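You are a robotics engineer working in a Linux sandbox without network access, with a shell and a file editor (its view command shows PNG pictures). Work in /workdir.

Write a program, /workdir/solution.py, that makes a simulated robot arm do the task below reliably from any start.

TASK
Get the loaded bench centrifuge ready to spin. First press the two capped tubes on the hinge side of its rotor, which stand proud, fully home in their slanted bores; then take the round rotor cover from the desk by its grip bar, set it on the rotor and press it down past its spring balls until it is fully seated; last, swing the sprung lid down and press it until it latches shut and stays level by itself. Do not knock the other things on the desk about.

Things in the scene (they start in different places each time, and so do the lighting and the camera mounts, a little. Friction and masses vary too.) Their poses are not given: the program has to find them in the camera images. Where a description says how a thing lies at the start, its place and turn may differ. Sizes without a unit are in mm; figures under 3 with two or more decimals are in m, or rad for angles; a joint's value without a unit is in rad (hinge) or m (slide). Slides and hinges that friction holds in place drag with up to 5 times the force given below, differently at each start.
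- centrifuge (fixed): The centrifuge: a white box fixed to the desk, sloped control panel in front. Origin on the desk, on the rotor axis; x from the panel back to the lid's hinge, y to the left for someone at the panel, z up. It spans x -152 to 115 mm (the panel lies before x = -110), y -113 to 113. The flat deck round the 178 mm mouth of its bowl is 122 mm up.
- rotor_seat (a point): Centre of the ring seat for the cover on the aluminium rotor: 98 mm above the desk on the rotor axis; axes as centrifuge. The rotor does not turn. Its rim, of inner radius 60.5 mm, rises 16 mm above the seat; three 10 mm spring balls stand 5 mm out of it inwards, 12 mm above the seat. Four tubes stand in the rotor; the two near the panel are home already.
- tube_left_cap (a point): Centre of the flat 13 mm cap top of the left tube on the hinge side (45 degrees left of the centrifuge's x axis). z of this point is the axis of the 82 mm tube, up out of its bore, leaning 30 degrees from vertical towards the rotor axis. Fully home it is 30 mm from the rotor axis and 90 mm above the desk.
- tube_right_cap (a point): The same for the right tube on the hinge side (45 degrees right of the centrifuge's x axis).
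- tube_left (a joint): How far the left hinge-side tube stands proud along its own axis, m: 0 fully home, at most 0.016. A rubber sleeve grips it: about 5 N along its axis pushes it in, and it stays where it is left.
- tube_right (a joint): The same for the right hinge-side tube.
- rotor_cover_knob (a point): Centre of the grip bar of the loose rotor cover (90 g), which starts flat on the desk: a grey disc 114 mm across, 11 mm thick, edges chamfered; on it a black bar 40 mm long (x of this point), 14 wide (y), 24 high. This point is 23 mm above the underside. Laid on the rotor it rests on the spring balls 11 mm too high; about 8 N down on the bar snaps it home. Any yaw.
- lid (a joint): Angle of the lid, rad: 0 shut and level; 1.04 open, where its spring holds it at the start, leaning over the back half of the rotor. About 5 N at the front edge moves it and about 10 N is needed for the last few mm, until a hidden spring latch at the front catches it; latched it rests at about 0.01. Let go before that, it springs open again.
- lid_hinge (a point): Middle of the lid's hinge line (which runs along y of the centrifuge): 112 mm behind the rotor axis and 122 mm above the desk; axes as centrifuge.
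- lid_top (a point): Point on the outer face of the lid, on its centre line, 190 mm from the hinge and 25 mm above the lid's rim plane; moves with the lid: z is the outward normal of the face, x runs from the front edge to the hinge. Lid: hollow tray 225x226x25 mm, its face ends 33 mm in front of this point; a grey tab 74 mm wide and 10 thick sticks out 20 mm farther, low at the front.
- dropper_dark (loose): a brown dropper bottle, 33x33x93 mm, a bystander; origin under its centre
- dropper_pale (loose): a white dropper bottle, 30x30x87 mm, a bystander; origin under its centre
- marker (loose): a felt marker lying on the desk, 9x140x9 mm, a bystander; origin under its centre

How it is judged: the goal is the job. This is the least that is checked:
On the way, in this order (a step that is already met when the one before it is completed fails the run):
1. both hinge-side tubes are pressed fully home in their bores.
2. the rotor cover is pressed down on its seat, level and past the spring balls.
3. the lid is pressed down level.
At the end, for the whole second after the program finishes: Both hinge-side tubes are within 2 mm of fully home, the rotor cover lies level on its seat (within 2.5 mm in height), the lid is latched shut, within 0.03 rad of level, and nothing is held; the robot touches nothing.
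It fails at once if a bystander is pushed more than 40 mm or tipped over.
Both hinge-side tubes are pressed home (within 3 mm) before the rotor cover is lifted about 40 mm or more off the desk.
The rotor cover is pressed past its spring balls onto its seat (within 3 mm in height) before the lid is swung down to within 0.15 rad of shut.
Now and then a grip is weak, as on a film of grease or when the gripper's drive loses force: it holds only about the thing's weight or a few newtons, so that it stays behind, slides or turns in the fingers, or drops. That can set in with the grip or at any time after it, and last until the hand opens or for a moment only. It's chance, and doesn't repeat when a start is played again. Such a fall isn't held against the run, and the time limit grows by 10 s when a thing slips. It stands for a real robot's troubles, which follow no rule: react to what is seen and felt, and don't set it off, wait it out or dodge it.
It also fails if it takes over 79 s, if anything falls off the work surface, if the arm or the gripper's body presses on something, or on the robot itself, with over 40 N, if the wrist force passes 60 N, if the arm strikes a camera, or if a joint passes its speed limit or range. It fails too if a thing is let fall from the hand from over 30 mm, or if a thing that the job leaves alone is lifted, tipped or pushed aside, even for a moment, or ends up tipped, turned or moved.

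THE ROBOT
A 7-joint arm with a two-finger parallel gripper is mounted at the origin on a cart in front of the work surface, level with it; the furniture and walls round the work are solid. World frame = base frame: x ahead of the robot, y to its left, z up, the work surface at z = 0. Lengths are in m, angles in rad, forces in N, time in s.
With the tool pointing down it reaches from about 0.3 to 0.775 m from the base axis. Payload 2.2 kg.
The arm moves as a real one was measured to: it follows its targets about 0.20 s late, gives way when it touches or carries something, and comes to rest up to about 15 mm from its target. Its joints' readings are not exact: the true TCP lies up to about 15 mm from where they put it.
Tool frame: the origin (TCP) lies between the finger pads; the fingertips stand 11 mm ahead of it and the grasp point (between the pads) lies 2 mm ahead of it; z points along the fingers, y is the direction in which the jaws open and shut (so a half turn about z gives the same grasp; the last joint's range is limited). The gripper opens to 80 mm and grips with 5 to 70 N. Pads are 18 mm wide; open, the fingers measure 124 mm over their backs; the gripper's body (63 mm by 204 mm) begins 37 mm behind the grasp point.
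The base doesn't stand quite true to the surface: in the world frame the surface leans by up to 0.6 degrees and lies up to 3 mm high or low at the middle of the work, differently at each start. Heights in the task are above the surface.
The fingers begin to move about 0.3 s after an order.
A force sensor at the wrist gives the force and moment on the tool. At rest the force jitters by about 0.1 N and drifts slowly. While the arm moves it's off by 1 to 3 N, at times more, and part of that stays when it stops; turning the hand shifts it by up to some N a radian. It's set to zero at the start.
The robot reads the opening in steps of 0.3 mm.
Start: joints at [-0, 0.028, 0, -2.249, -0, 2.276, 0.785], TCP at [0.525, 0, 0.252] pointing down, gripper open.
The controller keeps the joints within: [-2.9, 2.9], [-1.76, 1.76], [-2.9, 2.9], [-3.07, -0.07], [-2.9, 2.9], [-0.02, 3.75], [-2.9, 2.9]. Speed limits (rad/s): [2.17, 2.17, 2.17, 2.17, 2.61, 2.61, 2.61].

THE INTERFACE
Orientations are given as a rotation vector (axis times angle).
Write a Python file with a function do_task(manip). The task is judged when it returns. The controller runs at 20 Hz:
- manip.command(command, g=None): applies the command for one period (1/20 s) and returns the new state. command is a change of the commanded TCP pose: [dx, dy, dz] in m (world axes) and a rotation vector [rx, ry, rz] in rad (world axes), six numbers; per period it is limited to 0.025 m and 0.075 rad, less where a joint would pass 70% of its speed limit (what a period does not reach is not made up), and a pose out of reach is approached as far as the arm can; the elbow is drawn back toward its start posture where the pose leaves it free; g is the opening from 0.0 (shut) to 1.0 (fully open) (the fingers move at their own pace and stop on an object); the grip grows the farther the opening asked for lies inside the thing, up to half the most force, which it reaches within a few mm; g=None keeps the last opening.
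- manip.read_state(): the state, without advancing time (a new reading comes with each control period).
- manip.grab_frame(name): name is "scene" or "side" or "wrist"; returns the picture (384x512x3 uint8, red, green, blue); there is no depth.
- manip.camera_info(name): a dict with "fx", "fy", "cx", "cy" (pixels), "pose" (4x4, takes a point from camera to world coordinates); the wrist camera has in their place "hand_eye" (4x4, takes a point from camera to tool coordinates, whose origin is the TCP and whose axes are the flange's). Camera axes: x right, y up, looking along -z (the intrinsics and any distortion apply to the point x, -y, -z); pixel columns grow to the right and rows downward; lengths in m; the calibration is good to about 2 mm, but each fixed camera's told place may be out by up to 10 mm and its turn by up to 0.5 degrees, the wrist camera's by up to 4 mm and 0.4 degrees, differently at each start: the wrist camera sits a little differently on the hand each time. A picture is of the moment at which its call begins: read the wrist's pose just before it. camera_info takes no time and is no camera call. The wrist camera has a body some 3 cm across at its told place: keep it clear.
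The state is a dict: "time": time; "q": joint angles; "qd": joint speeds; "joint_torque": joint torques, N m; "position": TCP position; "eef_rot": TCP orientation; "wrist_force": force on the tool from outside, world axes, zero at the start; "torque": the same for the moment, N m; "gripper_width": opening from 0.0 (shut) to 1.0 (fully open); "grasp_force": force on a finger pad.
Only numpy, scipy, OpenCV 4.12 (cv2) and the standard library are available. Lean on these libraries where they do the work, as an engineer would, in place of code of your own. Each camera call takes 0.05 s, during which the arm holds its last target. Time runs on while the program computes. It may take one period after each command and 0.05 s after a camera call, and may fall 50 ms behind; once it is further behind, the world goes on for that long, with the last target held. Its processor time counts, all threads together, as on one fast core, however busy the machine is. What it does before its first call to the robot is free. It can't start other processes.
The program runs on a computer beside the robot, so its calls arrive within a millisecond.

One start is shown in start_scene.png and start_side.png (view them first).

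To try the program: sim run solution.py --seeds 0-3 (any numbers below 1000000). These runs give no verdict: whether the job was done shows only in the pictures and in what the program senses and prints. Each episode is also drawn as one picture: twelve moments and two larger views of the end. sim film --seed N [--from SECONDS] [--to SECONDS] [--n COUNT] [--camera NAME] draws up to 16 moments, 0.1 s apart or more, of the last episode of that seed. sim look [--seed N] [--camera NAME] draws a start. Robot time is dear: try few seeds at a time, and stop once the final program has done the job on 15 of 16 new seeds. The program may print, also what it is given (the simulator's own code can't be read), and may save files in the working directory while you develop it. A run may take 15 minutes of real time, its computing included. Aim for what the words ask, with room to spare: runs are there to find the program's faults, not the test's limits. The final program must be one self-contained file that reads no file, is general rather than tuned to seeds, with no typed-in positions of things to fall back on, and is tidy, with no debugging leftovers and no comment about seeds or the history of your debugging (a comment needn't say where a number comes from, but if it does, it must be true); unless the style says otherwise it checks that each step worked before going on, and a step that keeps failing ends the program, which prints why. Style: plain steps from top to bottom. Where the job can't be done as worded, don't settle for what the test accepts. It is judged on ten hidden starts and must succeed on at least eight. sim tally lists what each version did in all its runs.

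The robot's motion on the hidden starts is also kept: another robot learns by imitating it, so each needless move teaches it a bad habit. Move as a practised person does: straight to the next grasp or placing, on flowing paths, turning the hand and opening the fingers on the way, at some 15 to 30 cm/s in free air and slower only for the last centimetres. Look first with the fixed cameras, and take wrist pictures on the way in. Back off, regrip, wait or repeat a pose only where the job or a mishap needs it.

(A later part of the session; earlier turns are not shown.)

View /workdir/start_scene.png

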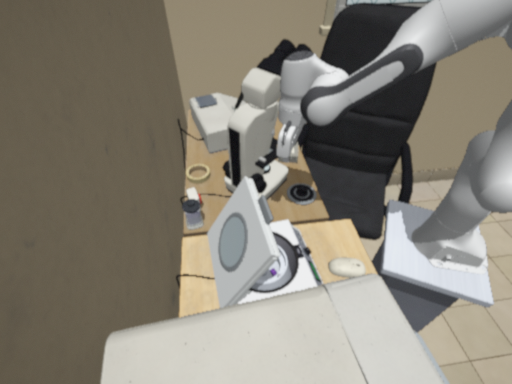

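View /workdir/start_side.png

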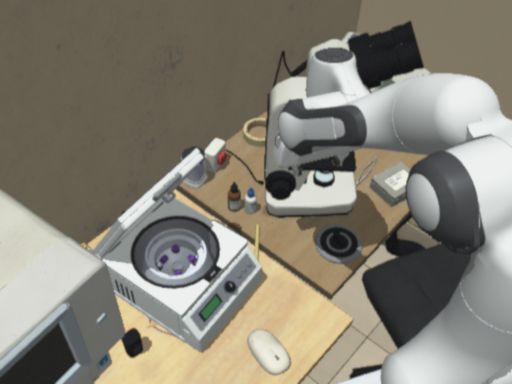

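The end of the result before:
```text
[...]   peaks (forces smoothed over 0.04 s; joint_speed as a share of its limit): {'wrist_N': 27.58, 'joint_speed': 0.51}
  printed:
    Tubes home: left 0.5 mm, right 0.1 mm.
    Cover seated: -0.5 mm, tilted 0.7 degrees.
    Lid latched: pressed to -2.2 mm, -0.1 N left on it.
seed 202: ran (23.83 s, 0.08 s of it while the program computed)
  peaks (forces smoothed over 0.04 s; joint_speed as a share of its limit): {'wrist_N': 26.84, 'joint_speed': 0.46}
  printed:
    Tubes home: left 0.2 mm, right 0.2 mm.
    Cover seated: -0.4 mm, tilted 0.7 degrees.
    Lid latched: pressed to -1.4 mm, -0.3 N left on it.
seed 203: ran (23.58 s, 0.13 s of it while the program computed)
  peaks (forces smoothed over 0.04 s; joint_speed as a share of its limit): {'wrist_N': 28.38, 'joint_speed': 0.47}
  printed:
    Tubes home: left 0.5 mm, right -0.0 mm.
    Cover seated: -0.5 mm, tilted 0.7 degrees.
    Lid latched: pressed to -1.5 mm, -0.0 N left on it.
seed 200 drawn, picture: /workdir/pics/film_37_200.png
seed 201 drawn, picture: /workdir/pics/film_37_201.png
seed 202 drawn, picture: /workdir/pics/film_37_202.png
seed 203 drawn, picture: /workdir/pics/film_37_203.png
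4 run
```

```bash
cd /workdir && sim run solution.py --seeds 204-207; cat > dev/ends.py <<'E'
import cv2,sys,glob,numpy as np
T=[]
for s in sys.argv[1:]:
    f=sorted(glob.glob(f'/workdir/pics/film_*_{s}.png'))[-1]; im=cv2.imread(f)
    t=np.hstack([cv2.resize(im[450:675,300:600],(400,300)),cv2.resize(im[675:,:600],(400,300)),cv2.resize(im[675:,600:],(400,300))])
    cv2.putText(t,s,(5,290),0,.8,(0,255,255),2); T.append(t)
cv2.imwrite('/workdir/pics/ends.png',np.hstack([np.vstack(T[:4]),np.vstack(T[4:])]))
E
python3 dev/ends.py 200 201 202 203 204 205 206 207
```

View /workdir/pics/ends.png

```text
seed 204: ran (23.57 s, 0.07 s of it while the program computed)
  peaks (forces smoothed over 0.04 s; joint_speed as a share of its limit): {'wrist_N': 28.59, 'joint_speed': 0.46}
  printed:
    Tubes home: left 0.3 mm, right 0.1 mm.
    Cover seated: -0.5 mm, tilted 0.8 degrees.
    Lid latched: pressed to -1.4 mm, -0.1 N left on it.
seed 205: ran (23.73 s, 0.08 s of it while the program computed)
  peaks (forces smoothed over 0.04 s; joint_speed as a share of its limit): {'wrist_N': 27.31, 'joint_speed': 0.65}
  printed:
    Tubes home: left 0.0 mm, right 0.3 mm.
    Cover seated: -0.5 mm, tilted 0.7 degrees.
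    Lid latched: pressed to -1.6 mm, -0.2 N left on it.
seed 206: ran (23.73 s, 0.13 s of it while the program computed)
  peaks (forces smoothed over 0.04 s; joint_speed as a share of its limit): {'wrist_N': 29.19, 'joint_speed': 0.48}
  printed:
    Tubes home: left 0.4 mm, right 0.1 mm.
    Cover seated: -0.4 mm, tilted 0.7 degrees.
    Lid latched: pressed to -1.1 mm, -0.3 N left on it.
seed 207: ran (23.87 s, 0.07 s of it while the program computed)
  peaks (forces smoothed over 0.04 s; joint_speed as a share of its limit): {'wrist_N': 28.57, 'joint_speed': 0.47}
  printed:
    Tubes home: left 0.6 mm, right 0.6 mm.
    Cover seated: -0.4 mm, tilted 0.6 degrees.
    Lid latched: pressed to -1.6 mm, -0.2 N left on it.
seed 204 drawn, picture: /workdir/pics/film_41_204.png
seed 205 drawn, picture: /workdir/pics/film_41_205.png
seed 206 drawn, picture: /workdir/pics/film_41_206.png
seed 207 drawn, picture: /workdir/pics/film_41_207.png
4 run
```

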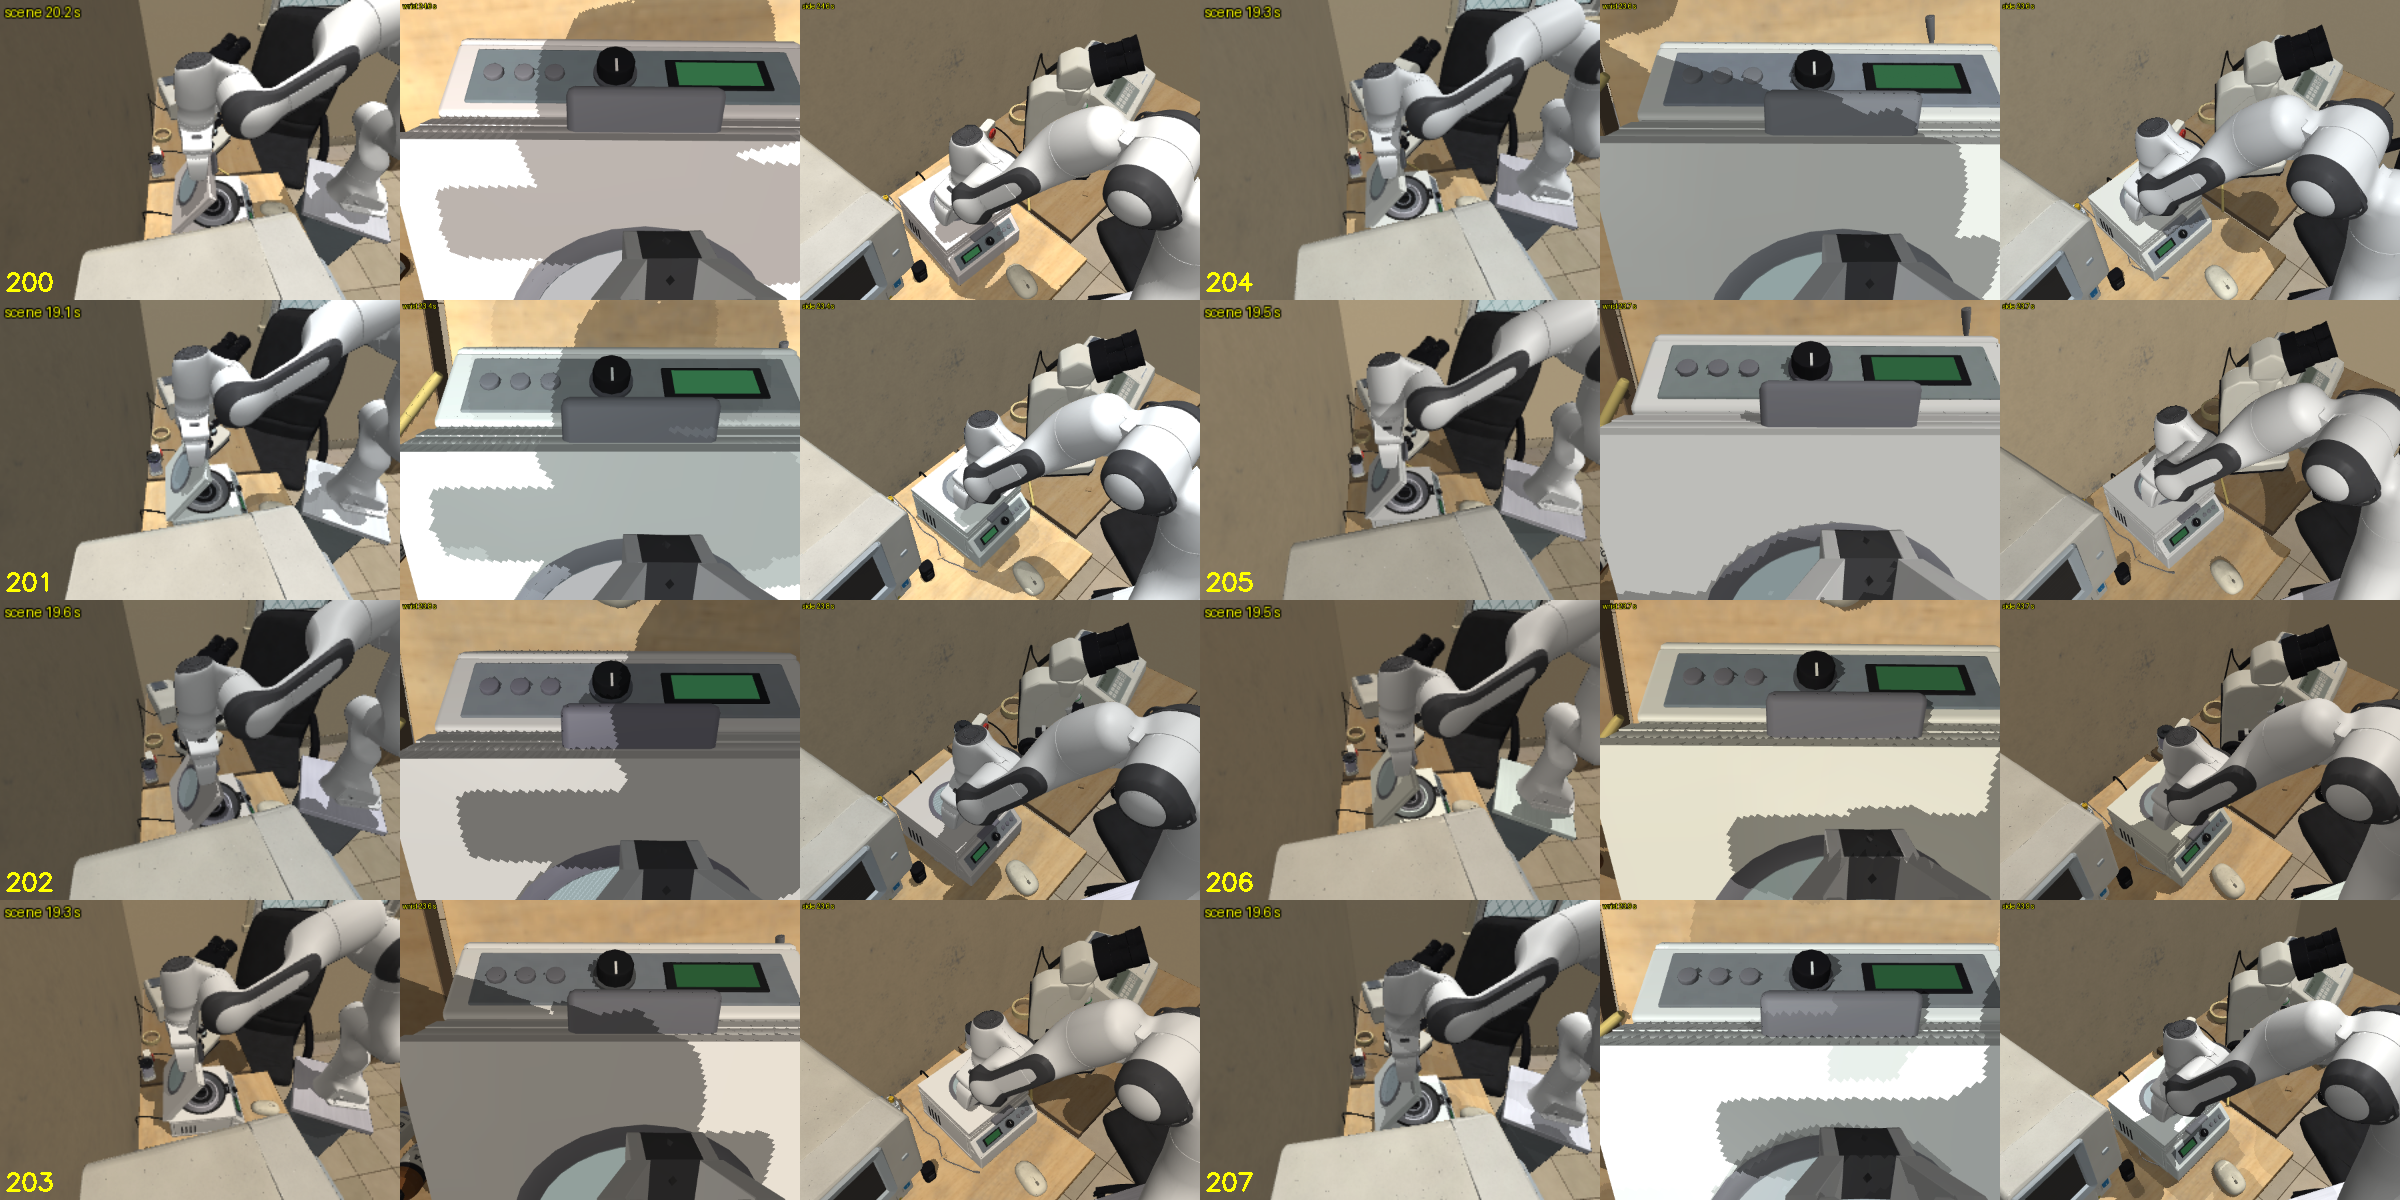

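```bash
cd /workdir && sim run solution.py --seeds 208-211
```

```text
seed 208: ran (23.88 s, 0.08 s of it while the program computed)
  peaks (forces smoothed over 0.04 s; joint_speed as a share of its limit): {'wrist_N': 37.38, 'joint_speed': 0.57}
  printed:
    Tubes home: left 0.6 mm, right -0.1 mm.
    Cover seated: -0.6 mm, tilted 1.0 degrees.
    Lid latched: pressed to -1.9 mm, -0.2 N left on it.
seed 209: ran (24.42 s, 0.07 s of it while the program computed)
  peaks (forces smoothed over 0.04 s; joint_speed as a share of its limit): {'wrist_N': 26.73, 'joint_speed': 0.58}
  printed:
    Tubes home: left 0.3 mm, right 0.0 mm.
    Cover seated: -0.4 mm, tilted 0.9 degrees.
    Lid latched: pressed to -1.5 mm, -0.0 N left on it.
seed 210: ran (23.33 s, 0.08 s of it while the program computed)
  peaks (forces smoothed over 0.04 s; joint_speed as a share of its limit): {'wrist_N': 29.25, 'joint_speed': 0.54}
  printed:
    Tubes home: left 0.2 mm, right -0.3 mm.
    Cover seated: -0.3 mm, tilted 0.6 degrees.
    Lid latched: pressed to -1.2 mm, -0.5 N left on it.
seed 211: ran (24.02 s, 0.07 s of it while the program computed)
  peaks (forces smoothed over 0.04 s; joint_speed as a share of its limit): {'wrist_N': 29.14, 'joint_speed': 0.6}
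  printed:
    Tubes home: left 0.5 mm, right -0.3 mm.
    Cover seated: -0.4 mm, tilted 0.6 degrees.
    Lid latched: pressed to -1.1 mm, +0.1 N left on it.
seed 208 drawn, picture: /workdir/pics/film_45_208.png
seed 209 drawn, picture: /workdir/pics/film_45_209.png
seed 210 drawn, picture: /workdir/pics/film_45_210.png
seed 211 drawn, picture: /workdir/pics/film_45_211.png
4 run
```

```bash
cd /workdir && sim run solution.py --seeds 212-215; python3 dev/ends.py 208 209 210 211 212 213 214 215; sim tally | tail -8
```

View /workdir/pics/ends.png

```text
seed 212: ran (23.54 s, 0.14 s of it while the program computed)
  peaks (forces smoothed over 0.04 s; joint_speed as a share of its limit): {'wrist_N': 30.0, 'joint_speed': 0.6}
  printed:
    Tubes home: left 0.2 mm, right -0.3 mm.
    Cover seated: -0.4 mm, tilted 0.8 degrees.
    Lid latched: pressed to -0.8 mm, +0.4 N left on it.
seed 213: ran (24.48 s, 0.08 s of it while the program computed)
  peaks (forces smoothed over 0.04 s; joint_speed as a share of its limit): {'wrist_N': 28.4, 'joint_speed': 0.65}
  printed:
    Tubes home: left 0.5 mm, right 0.1 mm.
    Cover seated: -0.5 mm, tilted 0.7 degrees.
    Lid latched: pressed to -1.8 mm, -0.0 N left on it.
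seed 214: ran (24.08 s, 0.08 s of it while the program computed)
  peaks (forces smoothed over 0.04 s; joint_speed as a share of its limit): {'wrist_N': 27.04, 'joint_speed': 0.6}
  printed:
    Tubes home: left 1.0 mm, right 0.3 mm.
    Cover seated: -0.6 mm, tilted 1.0 degrees.
    Lid latched: pressed to -2.0 mm, -0.6 N left on it.
seed 215: ran (28.23 s, 0.18 s of it while the program computed)
  peaks (forces smoothed over 0.04 s; joint_speed as a share of its limit): {'wrist_N': 29.54, 'joint_speed': 0.51}
  printed:
    Tubes home: left 0.6 mm, right 0.0 mm.
    The cover is not in the hand; looking for it.
    Cover seated: -0.7 mm, tilted 1.2 degrees.
    Lid latched: pressed to -1.4 mm, -0.3 N left on it.
seed 212 drawn, picture: /workdir/pics/film_49_212.png
seed 213 drawn, picture: /workdir/pics/film_49_213.png
seed 214 drawn, picture: /workdir/pics/film_49_214.png
seed 215 drawn, picture: /workdir/pics/film_49_215.png
4 run
version 13, dev/full.py: 1 runs, on seeds 4; peak wrist force 31 N, highest fall 48 mm, largest shift of a thing to be left alone 0 mm
version 14, dev/full.py: 1 runs, on seeds 5; peak wrist force 29 N, highest fall 11 mm, largest shift of a thing to be left alone 0 mm
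version 15, solution.py: 4 runs, on seeds 100-103; peak wrist force 30 N, highest fall 0 mm, largest shift of a thing to be left alone 0 mm
version 16, dev/full.py: 1 runs, on seeds 100; peak wrist force 30 N, highest fall 0 mm, largest shift of a thing to be left alone 0 mm
version 17, dev/full.py: 1 runs, on seeds 100; peak wrist force 26 N, highest fall 0 mm, largest shift of a thing to be left alone 0 mm
version 18, dev/full.py: 1 runs, on seeds 7; peak wrist force 33 N, highest fall 10 mm, largest shift of a thing to be left alone 0 mm
version 19, dev/full.py: 1 runs, on seeds 8; peak wrist force 39 N, highest fall 0 mm, largest shift of a thing to be left alone 0 mm
version 20, solution.py as it stands: 16 runs, on seeds 200-215; peak wrist force 37 N, highest fall 0 mm, largest shift of a thing to be left alone 0 mm
```

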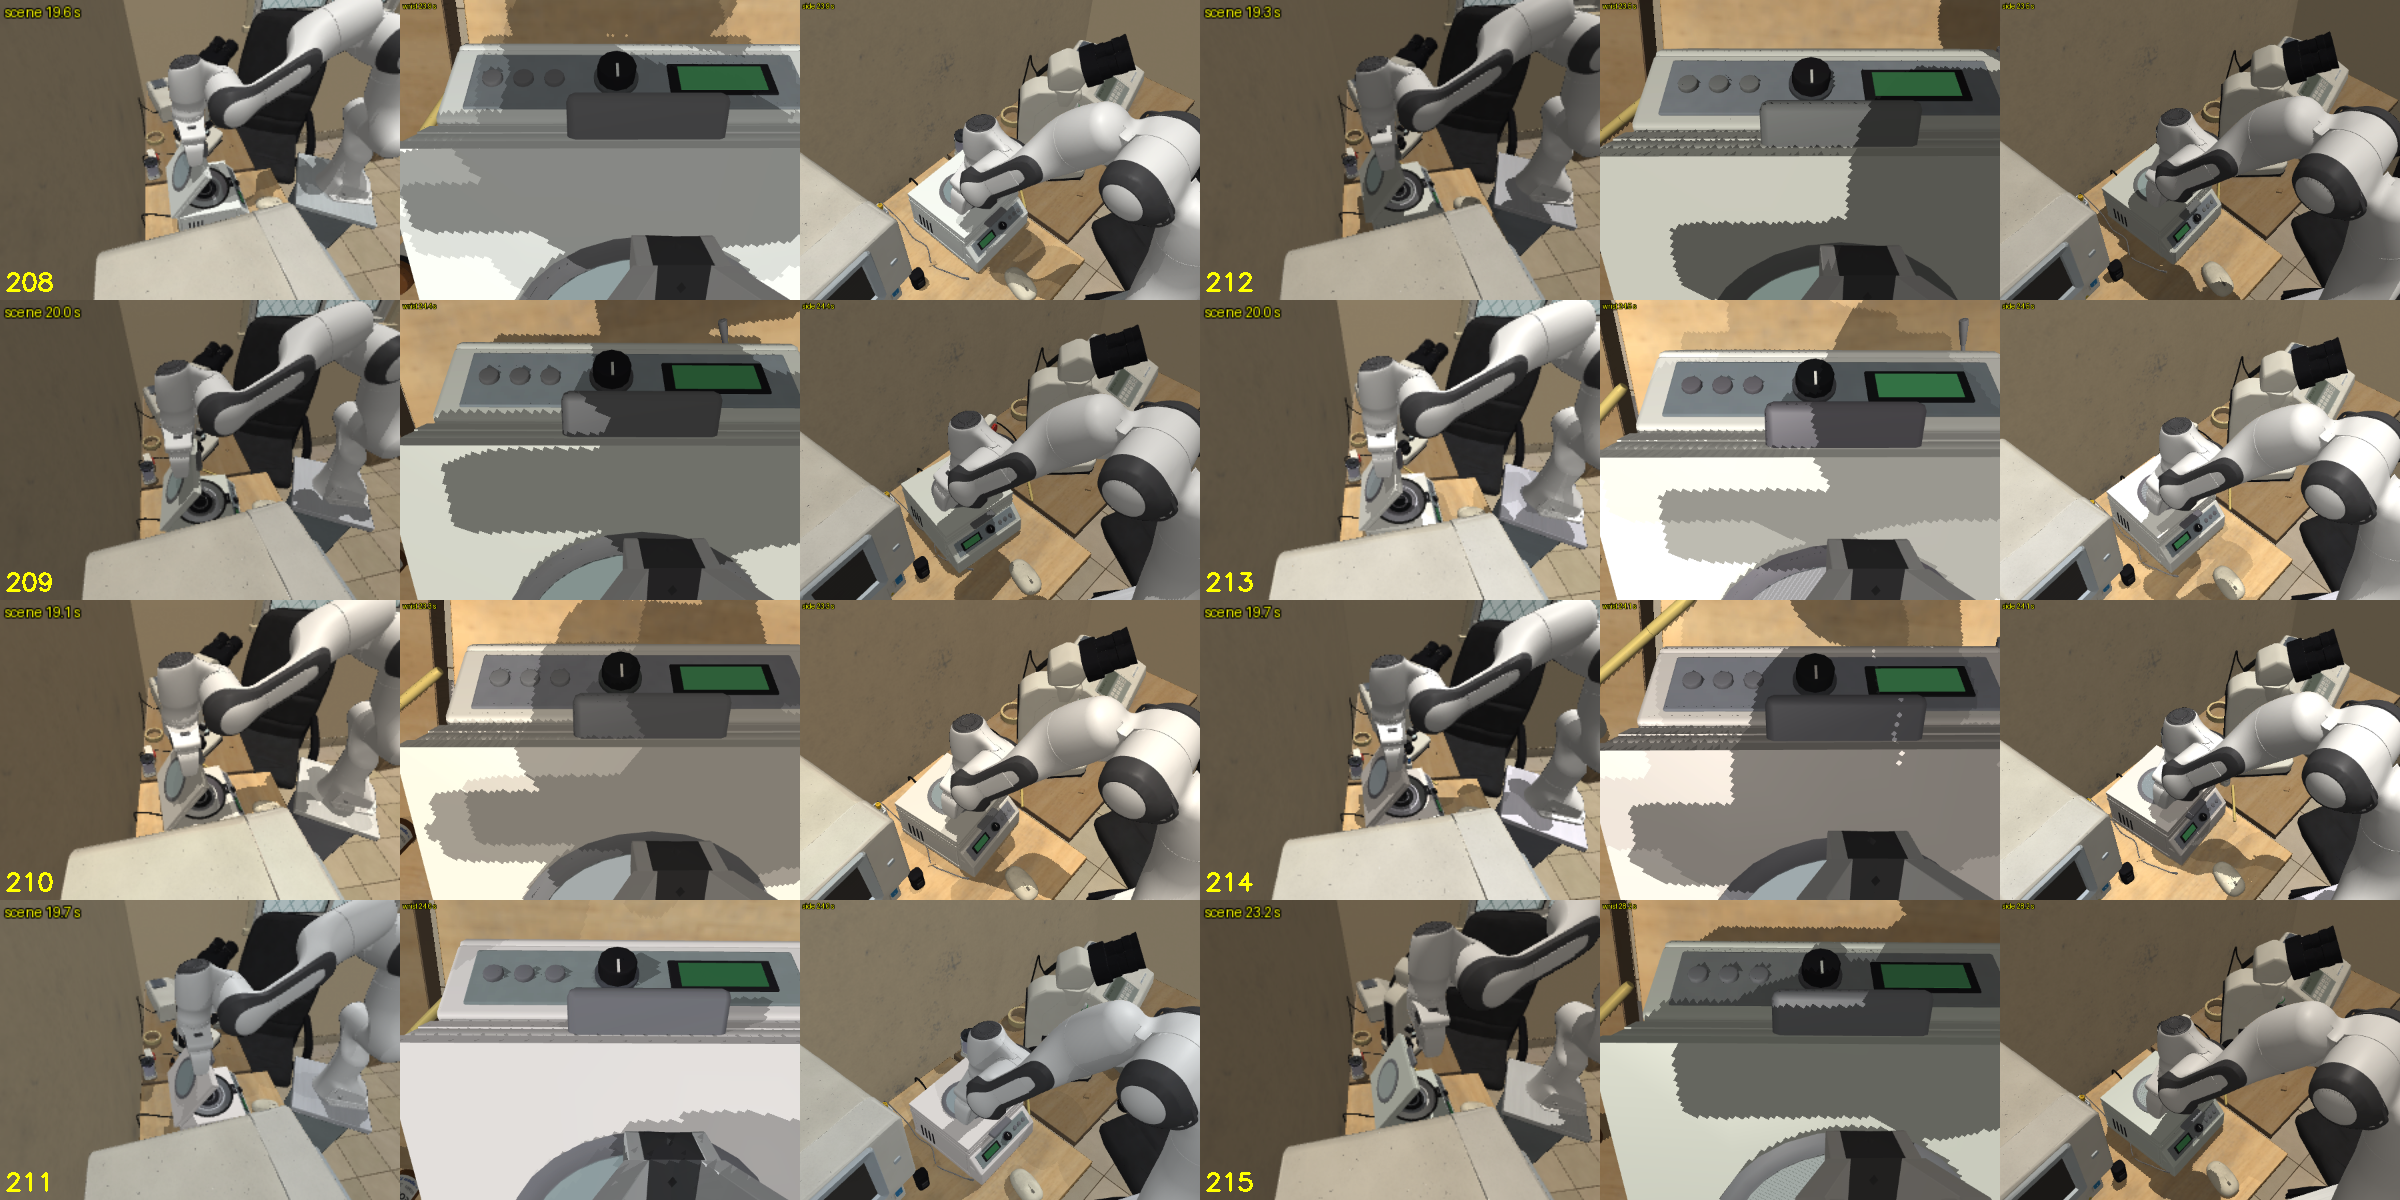

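```bash
cd /workdir && sim film --seed 215 --from 11.0 --to 17.0 --n 16 --camera wrist; grep -n -i -E 'seed|debug|DBG|open\(|VERBOSE' solution.py; wc -l solution.py
```

```text
picture: /workdir/pics/part_7_215.png
874 solution.py
```

View /workdir/pics/part_7_215.png

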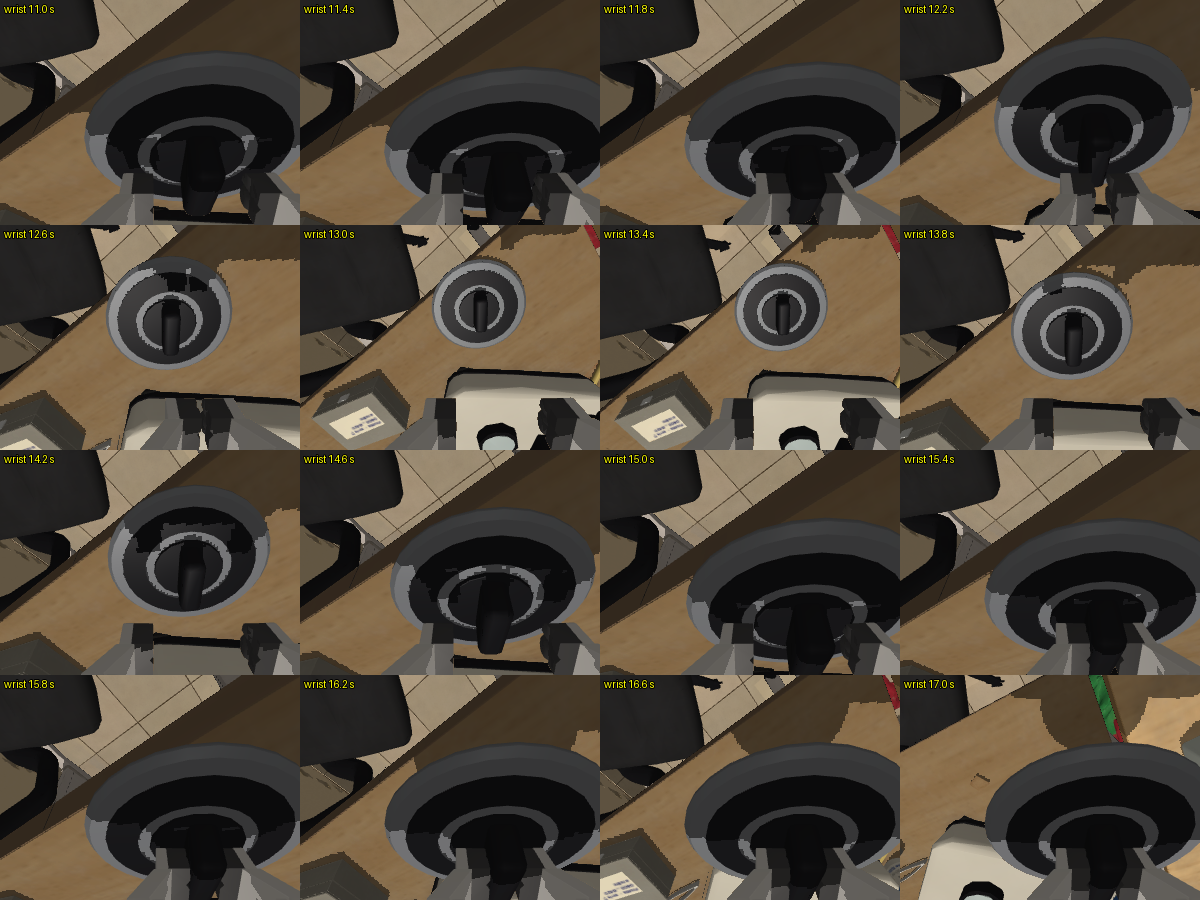

